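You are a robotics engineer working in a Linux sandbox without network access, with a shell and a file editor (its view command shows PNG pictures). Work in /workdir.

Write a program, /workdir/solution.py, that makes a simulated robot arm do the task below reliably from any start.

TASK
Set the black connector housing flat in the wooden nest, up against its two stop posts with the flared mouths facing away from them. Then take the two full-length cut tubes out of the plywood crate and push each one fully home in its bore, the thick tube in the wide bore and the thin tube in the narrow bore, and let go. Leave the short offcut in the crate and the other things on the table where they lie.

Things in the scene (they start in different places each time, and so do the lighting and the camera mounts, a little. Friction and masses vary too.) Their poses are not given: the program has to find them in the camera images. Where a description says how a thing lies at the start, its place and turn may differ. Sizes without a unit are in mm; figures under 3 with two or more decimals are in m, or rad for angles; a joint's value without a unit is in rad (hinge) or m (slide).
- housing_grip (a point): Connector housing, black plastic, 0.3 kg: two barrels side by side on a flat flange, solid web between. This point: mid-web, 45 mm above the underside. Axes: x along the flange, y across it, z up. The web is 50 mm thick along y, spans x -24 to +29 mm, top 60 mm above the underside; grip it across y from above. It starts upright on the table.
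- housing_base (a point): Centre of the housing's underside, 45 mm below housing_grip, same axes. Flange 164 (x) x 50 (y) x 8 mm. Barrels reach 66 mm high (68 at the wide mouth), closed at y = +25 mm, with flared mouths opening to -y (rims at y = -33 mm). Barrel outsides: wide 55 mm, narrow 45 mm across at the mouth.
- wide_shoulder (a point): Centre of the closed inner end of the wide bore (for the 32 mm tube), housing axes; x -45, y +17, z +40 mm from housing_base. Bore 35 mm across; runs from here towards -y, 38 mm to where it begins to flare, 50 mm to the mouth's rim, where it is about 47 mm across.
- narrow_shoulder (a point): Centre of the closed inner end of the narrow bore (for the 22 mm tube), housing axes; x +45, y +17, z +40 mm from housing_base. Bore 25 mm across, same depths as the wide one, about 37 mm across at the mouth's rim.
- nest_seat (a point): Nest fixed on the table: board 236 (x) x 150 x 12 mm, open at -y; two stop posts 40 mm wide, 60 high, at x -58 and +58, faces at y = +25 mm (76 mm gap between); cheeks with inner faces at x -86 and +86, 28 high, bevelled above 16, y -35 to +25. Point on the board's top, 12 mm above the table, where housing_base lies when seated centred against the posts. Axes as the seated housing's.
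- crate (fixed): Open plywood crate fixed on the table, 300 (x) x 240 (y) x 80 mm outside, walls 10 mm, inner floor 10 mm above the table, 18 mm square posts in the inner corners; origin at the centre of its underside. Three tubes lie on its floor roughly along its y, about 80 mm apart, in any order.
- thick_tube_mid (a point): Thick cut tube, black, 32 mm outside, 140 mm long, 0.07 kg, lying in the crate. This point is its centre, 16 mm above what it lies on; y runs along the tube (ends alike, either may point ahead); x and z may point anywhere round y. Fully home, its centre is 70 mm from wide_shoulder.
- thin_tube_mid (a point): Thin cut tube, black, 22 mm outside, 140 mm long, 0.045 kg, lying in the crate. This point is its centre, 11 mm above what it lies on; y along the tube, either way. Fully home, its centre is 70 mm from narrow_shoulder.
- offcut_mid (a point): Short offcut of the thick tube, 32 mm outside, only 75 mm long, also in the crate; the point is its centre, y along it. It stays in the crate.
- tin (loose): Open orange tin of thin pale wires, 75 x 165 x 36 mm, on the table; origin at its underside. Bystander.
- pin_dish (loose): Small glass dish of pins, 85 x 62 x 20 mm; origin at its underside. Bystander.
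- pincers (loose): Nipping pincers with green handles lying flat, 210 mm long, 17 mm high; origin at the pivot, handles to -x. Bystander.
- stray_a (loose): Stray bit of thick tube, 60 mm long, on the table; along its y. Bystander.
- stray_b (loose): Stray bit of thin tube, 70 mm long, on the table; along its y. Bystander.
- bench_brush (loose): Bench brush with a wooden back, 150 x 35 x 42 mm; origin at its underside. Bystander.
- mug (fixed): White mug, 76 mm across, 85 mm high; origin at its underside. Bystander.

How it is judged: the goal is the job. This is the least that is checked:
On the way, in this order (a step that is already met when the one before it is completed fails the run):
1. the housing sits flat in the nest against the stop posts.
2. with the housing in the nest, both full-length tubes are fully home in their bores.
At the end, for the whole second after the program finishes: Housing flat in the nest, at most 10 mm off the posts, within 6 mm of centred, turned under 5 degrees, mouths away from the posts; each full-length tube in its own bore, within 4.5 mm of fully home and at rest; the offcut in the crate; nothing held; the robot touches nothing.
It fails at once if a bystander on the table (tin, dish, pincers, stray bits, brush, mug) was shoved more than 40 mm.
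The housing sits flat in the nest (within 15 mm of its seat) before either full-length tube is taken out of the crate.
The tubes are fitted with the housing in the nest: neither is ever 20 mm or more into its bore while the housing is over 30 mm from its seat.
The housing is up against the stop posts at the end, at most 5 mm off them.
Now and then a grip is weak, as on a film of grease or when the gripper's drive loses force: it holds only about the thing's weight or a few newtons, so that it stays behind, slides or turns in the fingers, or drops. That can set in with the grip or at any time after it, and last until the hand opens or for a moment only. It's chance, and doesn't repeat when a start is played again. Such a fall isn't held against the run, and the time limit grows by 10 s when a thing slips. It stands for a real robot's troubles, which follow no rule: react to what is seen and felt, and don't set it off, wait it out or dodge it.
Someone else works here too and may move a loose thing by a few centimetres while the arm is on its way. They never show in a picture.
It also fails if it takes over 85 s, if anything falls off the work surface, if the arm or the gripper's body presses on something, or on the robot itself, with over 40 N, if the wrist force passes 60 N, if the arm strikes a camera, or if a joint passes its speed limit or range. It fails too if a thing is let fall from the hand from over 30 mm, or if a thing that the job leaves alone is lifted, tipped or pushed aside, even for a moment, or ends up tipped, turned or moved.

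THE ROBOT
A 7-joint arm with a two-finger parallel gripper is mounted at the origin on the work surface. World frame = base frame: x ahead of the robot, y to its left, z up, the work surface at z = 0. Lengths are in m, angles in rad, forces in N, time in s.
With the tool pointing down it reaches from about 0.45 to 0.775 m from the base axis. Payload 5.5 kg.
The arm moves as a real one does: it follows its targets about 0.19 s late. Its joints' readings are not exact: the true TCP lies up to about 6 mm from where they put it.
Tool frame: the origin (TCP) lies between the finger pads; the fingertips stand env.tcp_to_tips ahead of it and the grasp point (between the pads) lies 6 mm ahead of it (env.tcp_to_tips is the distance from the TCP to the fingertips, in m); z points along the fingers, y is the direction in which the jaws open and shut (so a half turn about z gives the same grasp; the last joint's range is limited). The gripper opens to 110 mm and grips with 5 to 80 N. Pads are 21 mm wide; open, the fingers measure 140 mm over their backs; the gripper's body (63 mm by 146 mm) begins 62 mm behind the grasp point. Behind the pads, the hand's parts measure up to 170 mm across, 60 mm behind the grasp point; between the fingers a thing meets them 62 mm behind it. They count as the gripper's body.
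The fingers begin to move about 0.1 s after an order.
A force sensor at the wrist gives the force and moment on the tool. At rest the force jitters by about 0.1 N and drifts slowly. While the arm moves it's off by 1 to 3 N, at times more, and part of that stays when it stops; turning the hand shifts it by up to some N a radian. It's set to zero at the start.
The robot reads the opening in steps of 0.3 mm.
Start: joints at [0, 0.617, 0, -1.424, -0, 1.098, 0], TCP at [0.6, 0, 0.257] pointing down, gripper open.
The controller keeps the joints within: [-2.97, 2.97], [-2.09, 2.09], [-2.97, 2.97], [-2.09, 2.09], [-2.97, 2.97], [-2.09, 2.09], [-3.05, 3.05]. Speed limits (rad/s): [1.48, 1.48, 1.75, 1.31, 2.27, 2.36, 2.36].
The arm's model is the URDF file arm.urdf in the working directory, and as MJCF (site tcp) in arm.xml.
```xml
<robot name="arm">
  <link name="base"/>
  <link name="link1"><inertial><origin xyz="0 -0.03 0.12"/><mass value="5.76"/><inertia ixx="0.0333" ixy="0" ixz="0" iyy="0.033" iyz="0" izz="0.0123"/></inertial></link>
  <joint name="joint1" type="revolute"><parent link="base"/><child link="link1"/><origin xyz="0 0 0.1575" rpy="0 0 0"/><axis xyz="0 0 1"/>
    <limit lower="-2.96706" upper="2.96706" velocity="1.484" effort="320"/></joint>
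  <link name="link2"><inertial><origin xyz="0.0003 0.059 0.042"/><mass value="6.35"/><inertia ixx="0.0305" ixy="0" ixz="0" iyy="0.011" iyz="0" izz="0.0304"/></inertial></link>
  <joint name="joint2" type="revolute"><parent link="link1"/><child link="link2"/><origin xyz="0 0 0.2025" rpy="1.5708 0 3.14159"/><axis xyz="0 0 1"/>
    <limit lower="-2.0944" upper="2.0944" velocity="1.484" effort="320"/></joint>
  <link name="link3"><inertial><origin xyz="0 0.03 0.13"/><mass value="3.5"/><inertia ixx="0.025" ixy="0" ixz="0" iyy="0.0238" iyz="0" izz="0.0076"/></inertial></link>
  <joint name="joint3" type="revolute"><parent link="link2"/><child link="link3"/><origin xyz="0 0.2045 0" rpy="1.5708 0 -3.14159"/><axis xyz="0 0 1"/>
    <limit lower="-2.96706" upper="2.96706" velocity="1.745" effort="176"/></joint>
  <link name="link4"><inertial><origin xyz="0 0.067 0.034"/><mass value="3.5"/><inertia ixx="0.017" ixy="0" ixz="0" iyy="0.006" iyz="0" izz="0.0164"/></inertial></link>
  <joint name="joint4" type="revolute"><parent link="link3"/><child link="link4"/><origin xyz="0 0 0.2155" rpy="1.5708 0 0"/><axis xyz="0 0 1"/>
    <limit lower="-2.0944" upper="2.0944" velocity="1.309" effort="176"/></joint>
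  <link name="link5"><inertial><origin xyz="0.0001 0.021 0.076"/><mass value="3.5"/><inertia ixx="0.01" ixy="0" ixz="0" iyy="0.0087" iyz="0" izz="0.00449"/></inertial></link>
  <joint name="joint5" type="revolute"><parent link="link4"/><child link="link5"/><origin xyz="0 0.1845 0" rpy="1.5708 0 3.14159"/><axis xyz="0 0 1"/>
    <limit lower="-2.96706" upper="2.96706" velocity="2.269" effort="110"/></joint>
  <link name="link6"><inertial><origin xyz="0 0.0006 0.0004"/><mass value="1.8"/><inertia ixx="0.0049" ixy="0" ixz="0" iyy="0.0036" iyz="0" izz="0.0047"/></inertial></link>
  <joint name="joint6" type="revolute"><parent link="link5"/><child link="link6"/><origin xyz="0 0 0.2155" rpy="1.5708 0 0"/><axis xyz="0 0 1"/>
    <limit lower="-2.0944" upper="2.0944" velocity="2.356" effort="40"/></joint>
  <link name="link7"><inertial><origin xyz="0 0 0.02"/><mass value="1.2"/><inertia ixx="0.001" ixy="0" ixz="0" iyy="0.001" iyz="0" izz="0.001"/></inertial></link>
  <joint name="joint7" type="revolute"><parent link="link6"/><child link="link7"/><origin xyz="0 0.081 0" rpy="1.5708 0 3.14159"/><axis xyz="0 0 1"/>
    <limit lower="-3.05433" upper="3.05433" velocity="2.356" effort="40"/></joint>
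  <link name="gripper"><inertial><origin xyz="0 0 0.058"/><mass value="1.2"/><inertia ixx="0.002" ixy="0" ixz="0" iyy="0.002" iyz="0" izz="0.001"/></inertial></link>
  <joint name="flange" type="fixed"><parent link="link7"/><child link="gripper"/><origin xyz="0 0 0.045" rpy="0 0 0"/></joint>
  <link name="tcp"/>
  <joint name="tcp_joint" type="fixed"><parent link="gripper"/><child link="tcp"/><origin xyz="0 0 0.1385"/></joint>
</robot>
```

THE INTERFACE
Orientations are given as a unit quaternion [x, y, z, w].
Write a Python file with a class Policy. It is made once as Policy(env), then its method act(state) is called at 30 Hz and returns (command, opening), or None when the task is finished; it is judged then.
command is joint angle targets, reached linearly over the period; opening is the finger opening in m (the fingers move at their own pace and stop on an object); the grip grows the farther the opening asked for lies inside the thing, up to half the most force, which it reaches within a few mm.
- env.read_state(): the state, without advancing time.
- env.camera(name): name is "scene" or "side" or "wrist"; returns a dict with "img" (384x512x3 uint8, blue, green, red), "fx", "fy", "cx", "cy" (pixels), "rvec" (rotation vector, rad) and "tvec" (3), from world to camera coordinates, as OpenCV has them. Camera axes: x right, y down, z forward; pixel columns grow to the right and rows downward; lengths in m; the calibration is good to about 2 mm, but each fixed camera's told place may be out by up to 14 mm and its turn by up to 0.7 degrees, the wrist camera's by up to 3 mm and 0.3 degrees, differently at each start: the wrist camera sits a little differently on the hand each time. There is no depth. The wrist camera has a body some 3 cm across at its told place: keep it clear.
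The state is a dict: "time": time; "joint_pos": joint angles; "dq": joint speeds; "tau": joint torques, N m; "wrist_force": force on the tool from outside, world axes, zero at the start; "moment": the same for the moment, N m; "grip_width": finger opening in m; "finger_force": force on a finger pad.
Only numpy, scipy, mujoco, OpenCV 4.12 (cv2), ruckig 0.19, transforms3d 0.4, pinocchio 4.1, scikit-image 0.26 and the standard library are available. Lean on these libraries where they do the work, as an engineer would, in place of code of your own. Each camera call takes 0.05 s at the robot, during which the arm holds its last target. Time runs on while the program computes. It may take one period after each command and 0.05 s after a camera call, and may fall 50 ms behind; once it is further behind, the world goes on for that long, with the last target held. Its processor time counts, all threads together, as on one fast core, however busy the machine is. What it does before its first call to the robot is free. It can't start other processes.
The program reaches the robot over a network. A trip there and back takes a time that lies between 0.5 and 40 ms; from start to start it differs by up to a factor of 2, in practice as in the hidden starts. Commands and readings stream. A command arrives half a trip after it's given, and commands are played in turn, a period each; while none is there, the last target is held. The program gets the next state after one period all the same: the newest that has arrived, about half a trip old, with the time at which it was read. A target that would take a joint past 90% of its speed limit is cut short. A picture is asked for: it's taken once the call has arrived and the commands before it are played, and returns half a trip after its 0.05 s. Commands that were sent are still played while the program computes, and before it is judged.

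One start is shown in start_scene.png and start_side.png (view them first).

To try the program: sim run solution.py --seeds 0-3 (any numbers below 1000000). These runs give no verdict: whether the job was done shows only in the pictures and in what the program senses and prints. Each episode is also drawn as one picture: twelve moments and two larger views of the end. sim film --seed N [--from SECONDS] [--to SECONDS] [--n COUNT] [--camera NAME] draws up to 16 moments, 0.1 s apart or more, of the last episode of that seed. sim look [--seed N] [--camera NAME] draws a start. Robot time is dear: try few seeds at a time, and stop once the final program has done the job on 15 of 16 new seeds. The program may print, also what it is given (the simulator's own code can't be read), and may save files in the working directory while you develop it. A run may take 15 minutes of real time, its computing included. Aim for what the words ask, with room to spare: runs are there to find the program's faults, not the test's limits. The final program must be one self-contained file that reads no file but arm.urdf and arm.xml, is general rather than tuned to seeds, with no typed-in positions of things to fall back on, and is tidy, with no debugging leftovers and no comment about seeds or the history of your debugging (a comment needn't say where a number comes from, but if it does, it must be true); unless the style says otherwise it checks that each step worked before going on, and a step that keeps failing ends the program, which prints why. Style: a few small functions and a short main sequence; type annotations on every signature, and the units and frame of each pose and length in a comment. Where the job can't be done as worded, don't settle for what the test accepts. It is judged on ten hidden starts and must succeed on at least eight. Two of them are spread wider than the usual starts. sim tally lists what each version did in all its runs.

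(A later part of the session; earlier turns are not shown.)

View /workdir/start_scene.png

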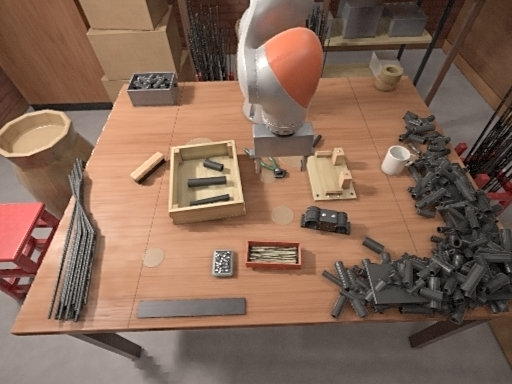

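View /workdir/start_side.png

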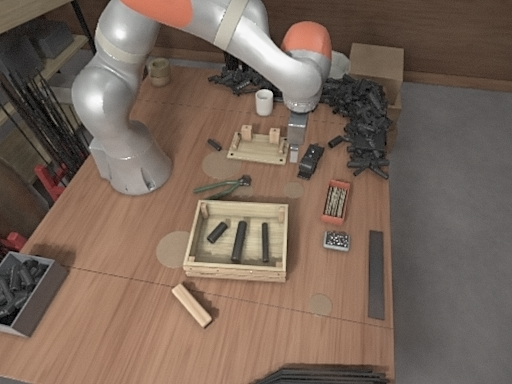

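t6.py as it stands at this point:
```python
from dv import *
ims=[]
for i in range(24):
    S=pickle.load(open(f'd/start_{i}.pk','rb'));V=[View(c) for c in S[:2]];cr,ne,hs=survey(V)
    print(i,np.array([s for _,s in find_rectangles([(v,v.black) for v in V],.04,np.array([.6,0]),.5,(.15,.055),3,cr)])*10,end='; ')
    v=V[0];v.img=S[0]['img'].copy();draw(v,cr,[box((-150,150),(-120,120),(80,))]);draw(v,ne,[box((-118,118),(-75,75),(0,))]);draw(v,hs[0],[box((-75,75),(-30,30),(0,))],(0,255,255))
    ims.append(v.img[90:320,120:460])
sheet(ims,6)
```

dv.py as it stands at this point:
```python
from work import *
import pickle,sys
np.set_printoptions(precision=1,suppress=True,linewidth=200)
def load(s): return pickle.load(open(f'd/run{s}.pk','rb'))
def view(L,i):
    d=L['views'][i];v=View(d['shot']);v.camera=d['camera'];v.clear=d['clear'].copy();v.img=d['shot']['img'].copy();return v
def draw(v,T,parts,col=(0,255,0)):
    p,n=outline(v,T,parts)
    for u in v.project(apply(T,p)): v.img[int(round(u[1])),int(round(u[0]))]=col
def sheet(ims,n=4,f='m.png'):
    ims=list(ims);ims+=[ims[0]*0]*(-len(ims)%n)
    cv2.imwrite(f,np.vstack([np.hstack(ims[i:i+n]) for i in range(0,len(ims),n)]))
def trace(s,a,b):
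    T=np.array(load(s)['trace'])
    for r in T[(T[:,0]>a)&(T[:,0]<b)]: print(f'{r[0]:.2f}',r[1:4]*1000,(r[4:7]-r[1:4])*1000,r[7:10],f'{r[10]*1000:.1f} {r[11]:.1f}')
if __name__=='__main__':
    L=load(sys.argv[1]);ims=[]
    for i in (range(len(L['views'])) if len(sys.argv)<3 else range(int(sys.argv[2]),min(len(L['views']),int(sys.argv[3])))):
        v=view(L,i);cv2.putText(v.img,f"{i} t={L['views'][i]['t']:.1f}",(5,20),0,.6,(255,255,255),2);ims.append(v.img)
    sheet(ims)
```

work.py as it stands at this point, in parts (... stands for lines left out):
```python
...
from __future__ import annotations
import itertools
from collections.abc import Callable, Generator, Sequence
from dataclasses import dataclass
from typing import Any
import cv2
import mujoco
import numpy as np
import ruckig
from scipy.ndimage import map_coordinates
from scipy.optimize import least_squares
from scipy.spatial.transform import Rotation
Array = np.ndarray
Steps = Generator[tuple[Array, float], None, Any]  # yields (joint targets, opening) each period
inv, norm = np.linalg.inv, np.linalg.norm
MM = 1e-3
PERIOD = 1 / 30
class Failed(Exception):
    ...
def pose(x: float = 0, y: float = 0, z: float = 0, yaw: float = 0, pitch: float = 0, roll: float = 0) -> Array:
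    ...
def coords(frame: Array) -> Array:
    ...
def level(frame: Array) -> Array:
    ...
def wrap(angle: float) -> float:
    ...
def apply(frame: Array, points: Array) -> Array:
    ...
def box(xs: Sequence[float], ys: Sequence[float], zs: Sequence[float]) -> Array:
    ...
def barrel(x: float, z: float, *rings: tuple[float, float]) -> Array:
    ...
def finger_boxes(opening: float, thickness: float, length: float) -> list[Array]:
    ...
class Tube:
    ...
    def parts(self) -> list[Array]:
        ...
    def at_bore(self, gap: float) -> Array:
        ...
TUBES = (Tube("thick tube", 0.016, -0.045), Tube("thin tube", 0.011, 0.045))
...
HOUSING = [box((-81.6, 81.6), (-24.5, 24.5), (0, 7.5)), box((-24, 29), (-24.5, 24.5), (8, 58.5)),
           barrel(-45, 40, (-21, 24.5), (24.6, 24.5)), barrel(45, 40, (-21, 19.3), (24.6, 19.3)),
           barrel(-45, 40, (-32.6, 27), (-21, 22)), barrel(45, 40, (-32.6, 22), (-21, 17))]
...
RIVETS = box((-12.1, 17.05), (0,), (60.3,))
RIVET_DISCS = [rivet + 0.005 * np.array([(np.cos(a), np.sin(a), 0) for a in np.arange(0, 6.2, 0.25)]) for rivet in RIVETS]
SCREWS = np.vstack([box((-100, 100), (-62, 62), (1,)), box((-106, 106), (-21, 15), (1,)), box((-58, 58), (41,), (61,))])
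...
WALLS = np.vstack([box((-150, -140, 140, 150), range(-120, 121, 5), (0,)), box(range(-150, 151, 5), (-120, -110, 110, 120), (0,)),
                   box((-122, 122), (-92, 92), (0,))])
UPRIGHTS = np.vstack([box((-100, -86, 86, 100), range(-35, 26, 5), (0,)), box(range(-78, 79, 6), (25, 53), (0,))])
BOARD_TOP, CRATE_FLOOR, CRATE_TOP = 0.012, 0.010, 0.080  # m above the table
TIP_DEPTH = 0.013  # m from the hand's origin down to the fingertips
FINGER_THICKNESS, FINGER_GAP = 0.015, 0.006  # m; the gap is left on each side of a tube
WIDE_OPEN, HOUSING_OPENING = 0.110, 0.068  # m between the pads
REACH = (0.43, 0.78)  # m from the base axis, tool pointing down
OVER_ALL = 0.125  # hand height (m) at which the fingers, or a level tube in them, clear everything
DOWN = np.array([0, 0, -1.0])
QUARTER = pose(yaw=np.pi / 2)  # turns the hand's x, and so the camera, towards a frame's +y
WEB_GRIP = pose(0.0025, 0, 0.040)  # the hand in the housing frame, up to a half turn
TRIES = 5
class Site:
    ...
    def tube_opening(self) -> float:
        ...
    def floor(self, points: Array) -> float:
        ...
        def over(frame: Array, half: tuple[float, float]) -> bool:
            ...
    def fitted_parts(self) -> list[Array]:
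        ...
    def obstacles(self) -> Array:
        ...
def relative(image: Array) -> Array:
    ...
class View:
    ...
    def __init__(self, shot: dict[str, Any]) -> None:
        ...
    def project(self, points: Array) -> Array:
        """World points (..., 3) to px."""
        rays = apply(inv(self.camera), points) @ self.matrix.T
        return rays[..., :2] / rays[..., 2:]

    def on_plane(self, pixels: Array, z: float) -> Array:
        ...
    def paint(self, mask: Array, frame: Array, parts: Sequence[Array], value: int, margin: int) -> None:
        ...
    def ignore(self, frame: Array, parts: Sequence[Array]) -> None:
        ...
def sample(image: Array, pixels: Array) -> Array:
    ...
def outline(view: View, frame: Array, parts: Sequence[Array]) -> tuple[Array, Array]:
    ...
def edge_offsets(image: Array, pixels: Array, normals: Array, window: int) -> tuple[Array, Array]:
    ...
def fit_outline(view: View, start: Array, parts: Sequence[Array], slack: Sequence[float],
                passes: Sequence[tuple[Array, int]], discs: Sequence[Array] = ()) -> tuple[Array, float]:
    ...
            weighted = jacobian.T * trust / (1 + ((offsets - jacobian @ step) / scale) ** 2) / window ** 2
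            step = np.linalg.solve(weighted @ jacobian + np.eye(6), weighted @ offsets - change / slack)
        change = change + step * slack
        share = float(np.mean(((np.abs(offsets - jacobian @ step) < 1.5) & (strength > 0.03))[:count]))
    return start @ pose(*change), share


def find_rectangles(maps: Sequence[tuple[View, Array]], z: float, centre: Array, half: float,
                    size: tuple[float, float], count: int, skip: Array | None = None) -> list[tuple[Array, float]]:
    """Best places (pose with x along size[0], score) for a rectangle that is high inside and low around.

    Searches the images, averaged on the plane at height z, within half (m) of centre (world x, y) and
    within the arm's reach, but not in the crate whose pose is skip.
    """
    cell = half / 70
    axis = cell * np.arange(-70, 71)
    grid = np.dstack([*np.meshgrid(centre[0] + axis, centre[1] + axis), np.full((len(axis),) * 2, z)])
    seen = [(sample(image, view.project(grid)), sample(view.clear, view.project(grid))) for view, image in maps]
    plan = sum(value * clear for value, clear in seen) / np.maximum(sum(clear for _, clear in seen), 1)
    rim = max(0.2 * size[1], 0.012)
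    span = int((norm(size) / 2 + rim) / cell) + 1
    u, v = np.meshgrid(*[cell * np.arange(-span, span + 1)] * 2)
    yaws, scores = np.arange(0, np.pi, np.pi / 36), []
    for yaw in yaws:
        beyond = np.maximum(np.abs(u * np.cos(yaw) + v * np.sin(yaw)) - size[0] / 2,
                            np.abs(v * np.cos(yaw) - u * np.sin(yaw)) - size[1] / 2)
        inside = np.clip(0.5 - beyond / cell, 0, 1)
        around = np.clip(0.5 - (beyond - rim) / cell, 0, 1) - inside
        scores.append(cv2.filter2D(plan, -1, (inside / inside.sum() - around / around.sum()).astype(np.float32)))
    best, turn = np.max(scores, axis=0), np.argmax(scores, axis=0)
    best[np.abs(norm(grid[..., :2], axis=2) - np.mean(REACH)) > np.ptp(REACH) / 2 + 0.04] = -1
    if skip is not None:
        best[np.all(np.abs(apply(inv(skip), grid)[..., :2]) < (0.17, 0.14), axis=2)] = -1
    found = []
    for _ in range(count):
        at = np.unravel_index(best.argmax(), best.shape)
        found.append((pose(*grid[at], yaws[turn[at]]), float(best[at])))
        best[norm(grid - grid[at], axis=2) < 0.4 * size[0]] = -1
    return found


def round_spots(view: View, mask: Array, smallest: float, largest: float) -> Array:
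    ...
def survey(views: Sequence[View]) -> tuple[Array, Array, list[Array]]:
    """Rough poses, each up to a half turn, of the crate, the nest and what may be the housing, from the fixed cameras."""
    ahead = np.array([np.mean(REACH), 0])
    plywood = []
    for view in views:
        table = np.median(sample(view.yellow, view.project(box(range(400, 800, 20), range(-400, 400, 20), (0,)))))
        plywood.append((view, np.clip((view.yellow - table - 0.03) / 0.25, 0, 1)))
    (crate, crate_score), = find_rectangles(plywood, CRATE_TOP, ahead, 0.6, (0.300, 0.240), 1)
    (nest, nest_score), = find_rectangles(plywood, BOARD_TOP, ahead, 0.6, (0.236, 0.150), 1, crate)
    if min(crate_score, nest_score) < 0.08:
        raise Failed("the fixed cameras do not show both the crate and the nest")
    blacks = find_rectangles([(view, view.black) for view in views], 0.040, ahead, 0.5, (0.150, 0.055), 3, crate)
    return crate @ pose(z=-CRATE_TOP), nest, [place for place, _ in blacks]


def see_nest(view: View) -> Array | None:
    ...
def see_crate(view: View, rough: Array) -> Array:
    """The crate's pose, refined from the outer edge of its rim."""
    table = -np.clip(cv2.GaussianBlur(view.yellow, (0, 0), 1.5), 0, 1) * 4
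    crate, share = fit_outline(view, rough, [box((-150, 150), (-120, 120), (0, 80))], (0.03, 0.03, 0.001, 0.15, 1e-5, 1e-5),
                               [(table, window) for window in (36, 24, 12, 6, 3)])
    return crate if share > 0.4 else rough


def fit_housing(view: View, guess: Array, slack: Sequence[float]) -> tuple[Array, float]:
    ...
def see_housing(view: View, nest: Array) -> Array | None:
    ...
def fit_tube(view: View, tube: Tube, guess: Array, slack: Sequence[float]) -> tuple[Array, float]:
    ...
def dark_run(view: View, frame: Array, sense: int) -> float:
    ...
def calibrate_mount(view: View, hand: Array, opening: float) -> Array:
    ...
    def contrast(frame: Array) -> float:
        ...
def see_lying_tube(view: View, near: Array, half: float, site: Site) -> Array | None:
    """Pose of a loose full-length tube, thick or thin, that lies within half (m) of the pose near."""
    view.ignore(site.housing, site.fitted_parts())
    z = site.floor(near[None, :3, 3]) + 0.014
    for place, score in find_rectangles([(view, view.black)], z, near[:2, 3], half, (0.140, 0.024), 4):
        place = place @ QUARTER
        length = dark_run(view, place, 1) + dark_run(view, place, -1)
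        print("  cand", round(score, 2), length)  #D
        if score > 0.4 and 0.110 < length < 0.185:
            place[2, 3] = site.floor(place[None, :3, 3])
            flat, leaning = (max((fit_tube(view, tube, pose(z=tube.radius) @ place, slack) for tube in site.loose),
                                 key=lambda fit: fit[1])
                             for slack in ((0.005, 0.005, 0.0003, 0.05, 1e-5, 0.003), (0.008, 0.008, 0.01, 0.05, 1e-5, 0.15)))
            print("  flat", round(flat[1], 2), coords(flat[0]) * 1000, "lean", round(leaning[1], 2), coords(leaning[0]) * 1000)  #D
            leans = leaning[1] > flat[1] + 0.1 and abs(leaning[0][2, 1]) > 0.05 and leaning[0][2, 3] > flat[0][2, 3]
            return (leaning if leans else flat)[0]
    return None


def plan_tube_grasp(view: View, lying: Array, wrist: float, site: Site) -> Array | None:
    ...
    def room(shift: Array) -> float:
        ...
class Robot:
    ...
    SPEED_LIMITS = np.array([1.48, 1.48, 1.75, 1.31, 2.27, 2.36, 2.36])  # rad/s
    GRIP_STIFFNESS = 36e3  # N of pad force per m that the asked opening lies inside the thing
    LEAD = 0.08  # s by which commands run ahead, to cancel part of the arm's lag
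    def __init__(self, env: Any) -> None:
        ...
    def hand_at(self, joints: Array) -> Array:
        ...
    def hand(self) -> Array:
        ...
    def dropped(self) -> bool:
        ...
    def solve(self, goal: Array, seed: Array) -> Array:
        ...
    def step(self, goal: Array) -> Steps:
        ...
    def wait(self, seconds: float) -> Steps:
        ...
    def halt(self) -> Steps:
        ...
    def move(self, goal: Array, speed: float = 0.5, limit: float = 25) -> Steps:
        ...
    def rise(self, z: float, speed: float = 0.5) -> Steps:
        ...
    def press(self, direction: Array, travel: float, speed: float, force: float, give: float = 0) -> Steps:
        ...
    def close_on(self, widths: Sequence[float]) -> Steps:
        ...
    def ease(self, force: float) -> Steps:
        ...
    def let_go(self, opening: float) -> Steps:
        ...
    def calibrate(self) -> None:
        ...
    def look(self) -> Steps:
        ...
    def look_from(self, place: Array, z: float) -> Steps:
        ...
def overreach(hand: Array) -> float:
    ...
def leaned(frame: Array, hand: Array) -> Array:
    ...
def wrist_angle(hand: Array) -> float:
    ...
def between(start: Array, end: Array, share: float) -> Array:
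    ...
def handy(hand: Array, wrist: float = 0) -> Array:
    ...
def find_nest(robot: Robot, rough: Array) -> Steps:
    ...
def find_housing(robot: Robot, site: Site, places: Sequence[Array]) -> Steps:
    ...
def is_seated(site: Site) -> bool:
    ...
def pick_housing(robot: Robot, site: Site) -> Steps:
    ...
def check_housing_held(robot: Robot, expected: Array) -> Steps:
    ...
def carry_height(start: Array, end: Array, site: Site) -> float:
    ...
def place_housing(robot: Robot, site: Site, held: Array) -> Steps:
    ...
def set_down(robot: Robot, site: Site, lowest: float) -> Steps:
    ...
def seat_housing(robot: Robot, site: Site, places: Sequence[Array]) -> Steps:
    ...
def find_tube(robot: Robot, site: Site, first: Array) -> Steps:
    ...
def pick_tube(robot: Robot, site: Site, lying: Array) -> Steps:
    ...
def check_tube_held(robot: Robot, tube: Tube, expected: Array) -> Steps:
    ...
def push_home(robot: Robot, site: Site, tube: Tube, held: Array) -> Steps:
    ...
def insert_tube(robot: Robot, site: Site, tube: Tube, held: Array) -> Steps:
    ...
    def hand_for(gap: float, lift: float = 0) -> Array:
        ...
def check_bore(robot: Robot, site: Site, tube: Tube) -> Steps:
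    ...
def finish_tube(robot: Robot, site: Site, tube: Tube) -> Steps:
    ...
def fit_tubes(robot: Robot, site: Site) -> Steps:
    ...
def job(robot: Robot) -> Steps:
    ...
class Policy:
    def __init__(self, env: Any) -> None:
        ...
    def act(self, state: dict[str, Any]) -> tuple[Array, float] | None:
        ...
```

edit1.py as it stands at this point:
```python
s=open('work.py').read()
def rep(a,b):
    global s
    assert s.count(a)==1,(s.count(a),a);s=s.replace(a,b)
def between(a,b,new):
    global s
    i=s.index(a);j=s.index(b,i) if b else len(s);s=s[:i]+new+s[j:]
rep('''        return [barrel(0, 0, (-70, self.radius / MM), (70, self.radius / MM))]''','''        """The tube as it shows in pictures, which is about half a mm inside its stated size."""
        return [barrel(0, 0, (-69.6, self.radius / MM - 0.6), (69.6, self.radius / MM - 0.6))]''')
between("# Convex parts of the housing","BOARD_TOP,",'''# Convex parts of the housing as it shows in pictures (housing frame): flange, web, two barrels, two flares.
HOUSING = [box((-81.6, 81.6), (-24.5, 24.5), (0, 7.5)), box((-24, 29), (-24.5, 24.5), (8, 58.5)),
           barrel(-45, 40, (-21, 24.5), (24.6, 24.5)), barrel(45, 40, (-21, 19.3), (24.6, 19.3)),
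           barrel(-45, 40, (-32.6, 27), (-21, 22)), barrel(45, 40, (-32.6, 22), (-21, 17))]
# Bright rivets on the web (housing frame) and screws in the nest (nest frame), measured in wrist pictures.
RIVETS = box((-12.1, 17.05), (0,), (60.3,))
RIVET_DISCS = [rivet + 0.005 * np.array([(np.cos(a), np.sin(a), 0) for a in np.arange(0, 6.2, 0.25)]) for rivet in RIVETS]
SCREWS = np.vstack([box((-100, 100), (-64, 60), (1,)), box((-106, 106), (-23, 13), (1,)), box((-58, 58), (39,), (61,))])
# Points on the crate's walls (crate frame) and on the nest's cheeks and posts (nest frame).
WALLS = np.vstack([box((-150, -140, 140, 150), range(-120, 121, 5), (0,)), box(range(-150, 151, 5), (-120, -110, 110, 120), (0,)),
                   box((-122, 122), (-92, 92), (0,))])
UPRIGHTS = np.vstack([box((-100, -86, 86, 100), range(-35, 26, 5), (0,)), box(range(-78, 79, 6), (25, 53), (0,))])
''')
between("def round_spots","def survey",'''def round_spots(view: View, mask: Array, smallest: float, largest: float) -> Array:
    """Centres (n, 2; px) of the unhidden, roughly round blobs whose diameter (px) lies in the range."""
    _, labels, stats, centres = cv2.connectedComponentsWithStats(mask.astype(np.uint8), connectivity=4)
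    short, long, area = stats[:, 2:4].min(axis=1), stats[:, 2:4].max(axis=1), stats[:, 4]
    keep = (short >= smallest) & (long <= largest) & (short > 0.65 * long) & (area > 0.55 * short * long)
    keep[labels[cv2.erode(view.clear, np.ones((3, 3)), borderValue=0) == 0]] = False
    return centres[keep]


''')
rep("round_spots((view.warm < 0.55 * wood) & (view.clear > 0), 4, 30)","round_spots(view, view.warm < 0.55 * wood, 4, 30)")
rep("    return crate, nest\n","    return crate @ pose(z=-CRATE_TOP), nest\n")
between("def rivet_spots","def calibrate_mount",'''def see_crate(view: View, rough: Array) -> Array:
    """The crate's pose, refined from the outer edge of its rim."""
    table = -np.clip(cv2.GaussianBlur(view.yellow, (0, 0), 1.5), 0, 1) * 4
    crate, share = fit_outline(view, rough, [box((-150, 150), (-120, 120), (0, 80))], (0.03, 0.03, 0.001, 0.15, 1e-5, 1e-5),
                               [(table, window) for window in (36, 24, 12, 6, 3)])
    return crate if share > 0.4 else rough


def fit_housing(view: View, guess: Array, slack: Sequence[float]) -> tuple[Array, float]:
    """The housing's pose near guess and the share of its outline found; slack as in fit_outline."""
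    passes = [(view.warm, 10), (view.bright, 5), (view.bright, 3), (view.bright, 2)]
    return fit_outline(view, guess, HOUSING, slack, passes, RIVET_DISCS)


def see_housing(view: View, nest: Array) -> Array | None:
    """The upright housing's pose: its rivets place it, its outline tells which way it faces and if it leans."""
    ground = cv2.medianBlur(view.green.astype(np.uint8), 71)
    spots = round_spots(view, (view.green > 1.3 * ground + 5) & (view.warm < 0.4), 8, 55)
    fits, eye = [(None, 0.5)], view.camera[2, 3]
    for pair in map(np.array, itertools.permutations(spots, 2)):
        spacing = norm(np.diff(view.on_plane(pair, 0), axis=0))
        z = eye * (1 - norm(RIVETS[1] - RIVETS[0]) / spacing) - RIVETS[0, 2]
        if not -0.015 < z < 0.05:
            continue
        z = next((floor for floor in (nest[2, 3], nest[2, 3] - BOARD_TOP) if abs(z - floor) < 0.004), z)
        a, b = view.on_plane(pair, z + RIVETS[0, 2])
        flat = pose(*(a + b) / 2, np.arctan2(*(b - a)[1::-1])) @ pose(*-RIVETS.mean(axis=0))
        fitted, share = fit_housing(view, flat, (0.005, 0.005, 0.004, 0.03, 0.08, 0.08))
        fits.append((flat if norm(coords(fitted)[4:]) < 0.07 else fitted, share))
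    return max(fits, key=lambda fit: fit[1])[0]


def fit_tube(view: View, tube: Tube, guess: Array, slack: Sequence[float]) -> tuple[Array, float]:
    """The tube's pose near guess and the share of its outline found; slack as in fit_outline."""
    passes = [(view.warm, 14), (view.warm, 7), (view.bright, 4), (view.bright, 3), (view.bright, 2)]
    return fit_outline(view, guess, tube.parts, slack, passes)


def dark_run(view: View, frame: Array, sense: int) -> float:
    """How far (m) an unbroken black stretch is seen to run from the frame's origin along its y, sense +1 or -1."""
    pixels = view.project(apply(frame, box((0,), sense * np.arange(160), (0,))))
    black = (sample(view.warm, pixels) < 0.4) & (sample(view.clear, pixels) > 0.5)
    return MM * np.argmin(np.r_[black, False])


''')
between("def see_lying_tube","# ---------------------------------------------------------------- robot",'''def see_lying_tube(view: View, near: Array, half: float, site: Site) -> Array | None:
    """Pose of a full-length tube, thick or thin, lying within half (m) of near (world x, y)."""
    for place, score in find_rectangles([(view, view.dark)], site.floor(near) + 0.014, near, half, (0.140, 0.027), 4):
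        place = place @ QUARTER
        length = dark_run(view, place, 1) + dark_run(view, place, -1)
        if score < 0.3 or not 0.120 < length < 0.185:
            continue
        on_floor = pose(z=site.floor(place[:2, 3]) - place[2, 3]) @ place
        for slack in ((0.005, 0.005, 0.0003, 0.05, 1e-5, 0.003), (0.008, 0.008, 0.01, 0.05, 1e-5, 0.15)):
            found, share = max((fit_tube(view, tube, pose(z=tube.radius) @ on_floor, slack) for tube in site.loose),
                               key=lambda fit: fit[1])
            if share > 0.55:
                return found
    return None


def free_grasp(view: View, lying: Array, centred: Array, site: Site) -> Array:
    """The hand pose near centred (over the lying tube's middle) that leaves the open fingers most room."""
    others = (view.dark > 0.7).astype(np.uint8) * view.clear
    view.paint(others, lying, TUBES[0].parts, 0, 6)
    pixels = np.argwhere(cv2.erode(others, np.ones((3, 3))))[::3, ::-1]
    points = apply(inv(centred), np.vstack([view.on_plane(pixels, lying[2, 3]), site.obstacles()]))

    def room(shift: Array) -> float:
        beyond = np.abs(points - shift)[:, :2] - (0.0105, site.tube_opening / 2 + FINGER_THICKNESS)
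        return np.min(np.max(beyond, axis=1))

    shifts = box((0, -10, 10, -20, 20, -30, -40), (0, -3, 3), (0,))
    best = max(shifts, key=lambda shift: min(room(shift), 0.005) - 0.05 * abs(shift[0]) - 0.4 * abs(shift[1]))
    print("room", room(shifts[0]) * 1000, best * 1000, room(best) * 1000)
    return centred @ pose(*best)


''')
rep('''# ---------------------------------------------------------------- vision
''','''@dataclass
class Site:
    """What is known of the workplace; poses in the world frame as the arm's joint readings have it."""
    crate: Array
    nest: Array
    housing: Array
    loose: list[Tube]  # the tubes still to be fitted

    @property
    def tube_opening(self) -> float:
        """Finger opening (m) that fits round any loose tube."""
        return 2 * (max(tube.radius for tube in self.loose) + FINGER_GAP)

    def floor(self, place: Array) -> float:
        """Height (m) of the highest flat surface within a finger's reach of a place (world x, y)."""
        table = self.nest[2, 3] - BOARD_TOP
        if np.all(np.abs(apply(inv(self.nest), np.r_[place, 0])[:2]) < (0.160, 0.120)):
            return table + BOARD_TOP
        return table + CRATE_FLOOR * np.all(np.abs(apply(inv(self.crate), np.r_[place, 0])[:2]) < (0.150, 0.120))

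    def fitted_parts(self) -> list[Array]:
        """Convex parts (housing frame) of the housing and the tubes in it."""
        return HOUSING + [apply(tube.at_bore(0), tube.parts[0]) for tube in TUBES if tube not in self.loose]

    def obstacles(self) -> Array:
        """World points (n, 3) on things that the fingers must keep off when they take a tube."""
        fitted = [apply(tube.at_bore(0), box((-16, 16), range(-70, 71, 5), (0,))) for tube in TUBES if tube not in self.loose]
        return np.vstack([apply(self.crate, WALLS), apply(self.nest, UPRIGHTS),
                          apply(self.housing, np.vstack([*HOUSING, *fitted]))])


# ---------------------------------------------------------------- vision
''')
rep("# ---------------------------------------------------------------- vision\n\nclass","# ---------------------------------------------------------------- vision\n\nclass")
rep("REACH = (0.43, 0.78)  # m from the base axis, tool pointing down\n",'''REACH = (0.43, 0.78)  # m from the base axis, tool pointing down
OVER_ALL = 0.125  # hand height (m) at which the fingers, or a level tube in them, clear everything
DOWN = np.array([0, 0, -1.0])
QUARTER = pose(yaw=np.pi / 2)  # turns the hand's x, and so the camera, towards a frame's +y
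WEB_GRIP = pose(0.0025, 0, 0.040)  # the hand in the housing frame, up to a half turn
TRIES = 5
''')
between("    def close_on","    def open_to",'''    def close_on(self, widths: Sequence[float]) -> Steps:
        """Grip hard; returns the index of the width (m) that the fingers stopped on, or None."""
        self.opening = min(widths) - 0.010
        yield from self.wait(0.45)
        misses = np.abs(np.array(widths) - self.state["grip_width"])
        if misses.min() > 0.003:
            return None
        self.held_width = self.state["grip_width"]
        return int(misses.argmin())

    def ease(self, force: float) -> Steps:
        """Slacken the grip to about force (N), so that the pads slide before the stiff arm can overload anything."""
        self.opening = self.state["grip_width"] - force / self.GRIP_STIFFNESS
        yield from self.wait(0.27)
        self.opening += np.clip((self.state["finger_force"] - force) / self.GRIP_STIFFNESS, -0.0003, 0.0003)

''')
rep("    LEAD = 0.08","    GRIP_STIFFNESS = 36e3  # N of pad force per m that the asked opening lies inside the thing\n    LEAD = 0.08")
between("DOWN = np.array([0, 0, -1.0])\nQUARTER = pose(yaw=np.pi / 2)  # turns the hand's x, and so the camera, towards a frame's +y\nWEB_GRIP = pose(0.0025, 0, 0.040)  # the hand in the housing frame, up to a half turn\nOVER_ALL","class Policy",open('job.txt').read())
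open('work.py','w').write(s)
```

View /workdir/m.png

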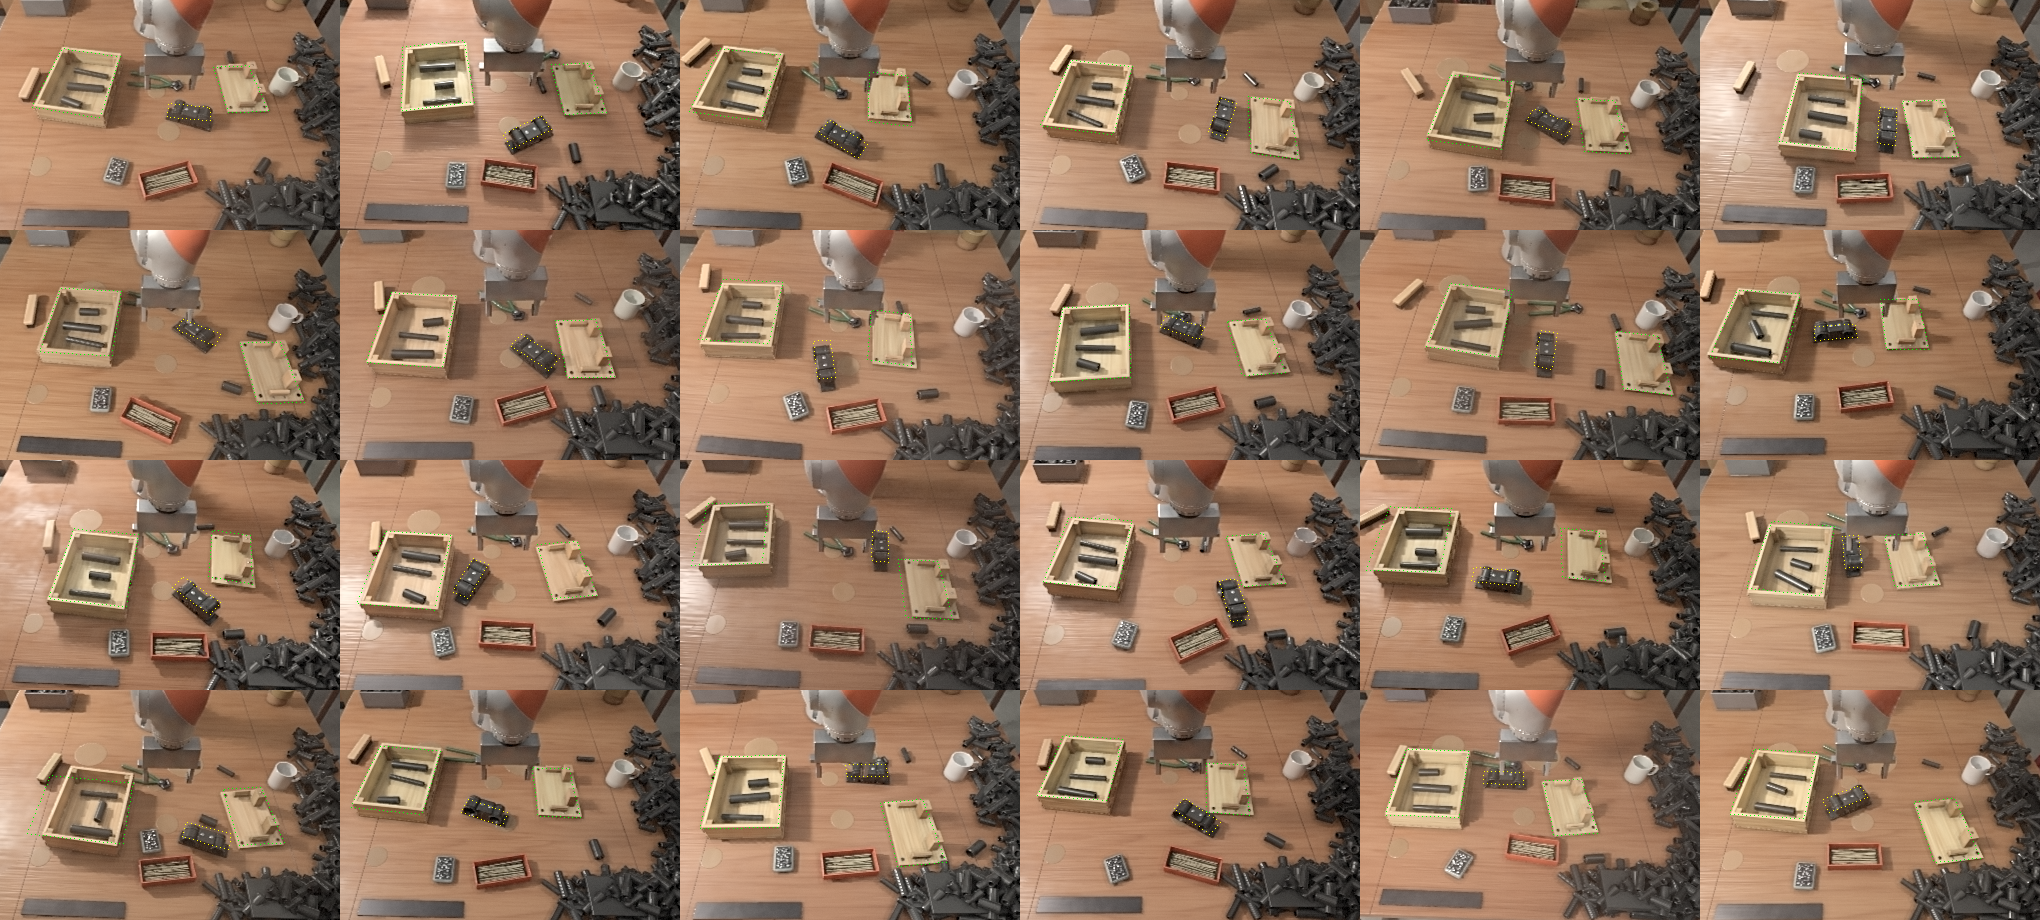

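```bash
cd /workdir; python - <<'E'
s=open('work.py').read()
def rep(a,b):
    global s
    assert s.count(a)==1,(s.count(a),a);s=s.replace(a,b)
rep("return rays[..., :2] / rays[..., 2:]","return (rays[..., :2] / np.maximum(rays[..., 2:], 0.01)) @ self.matrix[:2, :2] + self.matrix[:2, 2]")
rep("rays = apply(inv(self.camera), points) @ self.matrix.T","rays = apply(inv(self.camera), points)")
rep("maps: Sequence[tuple[View, Array]], z: float, centre","maps: Sequence[tuple[View, Array]], heights: Sequence[float], centre")
rep('''    Searches the images, averaged on the plane at height z, within half (m) of centre (world x, y) and
    within the arm's reach, but not in the crate whose pose is skip.''','''    The thing of this size (m) must show at all the heights (m), the first of which its pose gets. Searches the
    images within half (m) of centre (world x, y) and about the arm's reach, but not in the crate at pose skip.''')
rep("np.full((len(axis),) * 2, z)])","np.full((len(axis),) * 2, heights[0])])")
rep("    seen = [(sample(image, view.project(grid)), sample(view.clear, view.project(grid))) for view, image in maps]\n",
"    layers = np.array([grid + (0, 0, z - heights[0]) for z in heights])\n    seen = [[sample(part, view.project(layers)).min(axis=0) for part in (image, view.clear)] for view, image in maps]\n")
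rep("find_rectangles(plywood, CRATE_TOP,","find_rectangles(plywood, (0, CRATE_TOP),")
rep("find_rectangles(plywood, BOARD_TOP,","find_rectangles(plywood, (BOARD_TOP,),")
rep("views], 0.040, ahead","views], (0.050, 0.010), ahead")
rep("return crate @ pose(z=-CRATE_TOP), nest","return crate, nest")
rep("view.black)], z, near","view.black)], (z,), near")
rep("np.ptp(REACH) / 2 + 0.04]","np.ptp(REACH) / 2 + 0.07]")
i=s.index("    crate, share = fit_outline(view, rough");j=s.index("    return crate if share")
s=s[:i]+'''    passes = [(table, window) for window in (36, 24, 12, 6, 3)]
    crate, share = max((fit_outline(view, guess, [box((-150, 150), (-120, 120), (0, 80))],
                                    (0.03, 0.03, 0.001, 0.15, 1e-5, 1e-5), passes)
                        for guess in (rough, rough @ QUARTER)), key=lambda fit: fit[1])
    print("crate share", share)  #D
'''+s[j:]
open('work.py','w').write(s)
E
sed -i 's/\],.04,np/],(.05,.01),np/' t6.py; python t6.py; cp m.png m2.png; python -c "
from dv import *
L=load(3);T=np.array(L['trace']);ims=[]
for i in (7,8):
    v=view(L,i);hand=v.camera@inv(L['mount']);
    for g in (WEB_GRIP,WEB_GRIP@pose(yaw=np.pi)):
        f,sh=fit_housing(v,hand@inv(g),(0.004, 0.001, 0.004, 0.01, 0.06, 0.01));print(sh,coords(g@inv(hand)@f)*1000)
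        if sh>.8: draw(v,f,HOUSING+[]);draw(v,f,RIVET_DISCS,(0,0,255))
    ims.append(cv2.resize(v.img,None,fx=2,fy=2))
sheet(ims,2);trace(3,10.2,11.1)"
```

View /workdir/m.png

View /workdir/m2.png

```text
0 [4.7 2.5 2.4]; 1 [5.3 3.  2.1]; 2 [4.5 2.2 2.1]; 3 [5.9 3.3 2.4]; 4 [3.5 2.7 2.2]; 5 [5.4 3.2 2.8]; 0.927536231884058 [  0.4  -0.2  -2.    2.3 -26.8   2.7]
0.16666666666666666 [-1.   0.2 -0.5  1.  25.7 -2.6]
0.9565217391304348 [  1.9  -0.2  -6.    1.3 -60.2   2.2]
0.2971014492753623 [  3.5   0.   -0.8   1.3 -21.7  -0.9]
10.22 [564.4 308.4  70.4] [ 0.1  0.1 -3.9] [ 0.  -0.4 -4.5] 50.0 17.2
10.25 [564.3 308.4  68.5] [ 0.2  0.1 -2.1] [ 0.2 -0.6 -5.1] 50.0 17.2
10.28 [564.3 308.3  67.3] [ 0.2  0.1 -0.8] [-0.  -0.9 -4.5] 50.0 17.2
10.32 [564.3 308.3  66.6] [ 0.2  0.1 -0.2] [-0.2 -0.6 -4.3] 50.0 17.2
10.35 [564.3 308.3  66.4] [ 0.2  0.1 -0.4] [-0.2 -0.3 -3.8] 50.0 17.2
10.38 [564.3 308.4  66.3] [ 0.2  0.1 -0.8] [-0.2 -0.1 -3.4] 50.0 17.2
10.42 [564.4 308.4  66.3] [ 0.1  0.1 -1.3] [-0.3 -0.3 -3.3] 50.0 17.2
10.45 [564.4 308.4  66.2] [ 0.1  0.1 -1.7] [-0.2 -0.2 -2.9] 50.0 17.2
10.48 [564.4 308.4  66. ] [ 0.1  0.  -2. ] [-0.4 -0.2 -3.1] 50.0 17.2
10.52 [564.5 308.4  65.6] [ 0.1  0.  -2.1] [-0.3 -0.2 -3.1] 50.0 17.2
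10.55 [564.4 308.4  65.1] [ 0.1  0.  -2.1] [-0.1  0.  -3.1] 50.0 17.2
10.58 [564.4 308.4  64.6] [ 0.1  0.  -2.1] [ 0.2 -0.1 -3.4] 50.0 17.2
10.62 [564.4 308.4  64.1] [ 0.1  0.  -2. ] [ 1.2 -1.1 -0.1] 50.0 17.1
10.65 [564.5 308.4  63.7] [-0.  0. -2.] [ 1.2 -0.6 -0.1] 50.0 17.2
10.68 [564.6 308.4  63.3] [-0.1  0.  -1.9] [ 1.5 -0.6 -0. ] 50.0 17.2
10.72 [564.6 308.4  62.8] [-0.1  0.  -1.8] [ 1.9 -0.6 -0.3] 50.0 17.2
10.75 [564.6 308.4  62.4] [-0.1  0.  -1.7] [ 1.8 -0.4 -0.2] 50.0 17.2
10.78 [564.6 308.4  62. ] [-0.1  0.  -1.7] [ 1.4 -0.3  0. ] 50.0 17.2
10.82 [564.6 308.4  61.6] [-0.1  0.  -1.6] [ 1.7 -0.3  0.5] 50.0 17.2
10.85 [564.6 308.4  61.3] [-0.1  0.  -1.5] [ 2.1 -0.5  0.7] 50.0 17.1
10.88 [564.6 308.4  61.1] [0. 0. 0.] [-3.6 -5.2 19.7] 50.0 17.0
10.92 [564.7 308.4  61. ] [-0.   0.   0.1] [-5.8 -5.4 23.8] 50.0 17.1
10.95 [564.7 308.4  60.8] [-0.1  0.   0.3] [-5.1 -5.3 23.2] 50.0 17.1
10.98 [564.7 308.4  60.7] [-0.1  0.   0.4] [-4.8 -5.1 22.8] 50.0 17.1
11.02 [564.7 308.3  60.7] [-0.1  0.   0.4] [-3.4 -3.9 14.2] 50.0 17.2
11.05 [564.7 308.3  60.8] [-0.1  0.   0.3] [-1.7 -2.7  7.8] 50.0 17.2
11.08 [564.7 308.3  60.8] [-0.1  0.1  0.3] [ 0.  -1.7  2.6] 50.0 17.2
Traceback (most recent call last):
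  File "/workdir/t6.py", line 4, in <module>
    S=pickle.load(open(f'd/start_{i}.pk','rb'));V=[View(c) for c in S[:2]];cr,ne,hs=survey(V)
                                                                                    ~~~~~~^^^
  File "/workdir/work.py", line 319, in survey
    raise Failed("the fixed cameras do not show both the crate and the nest")
work.Failed: the fixed cameras do not show both the crate and the nest
```

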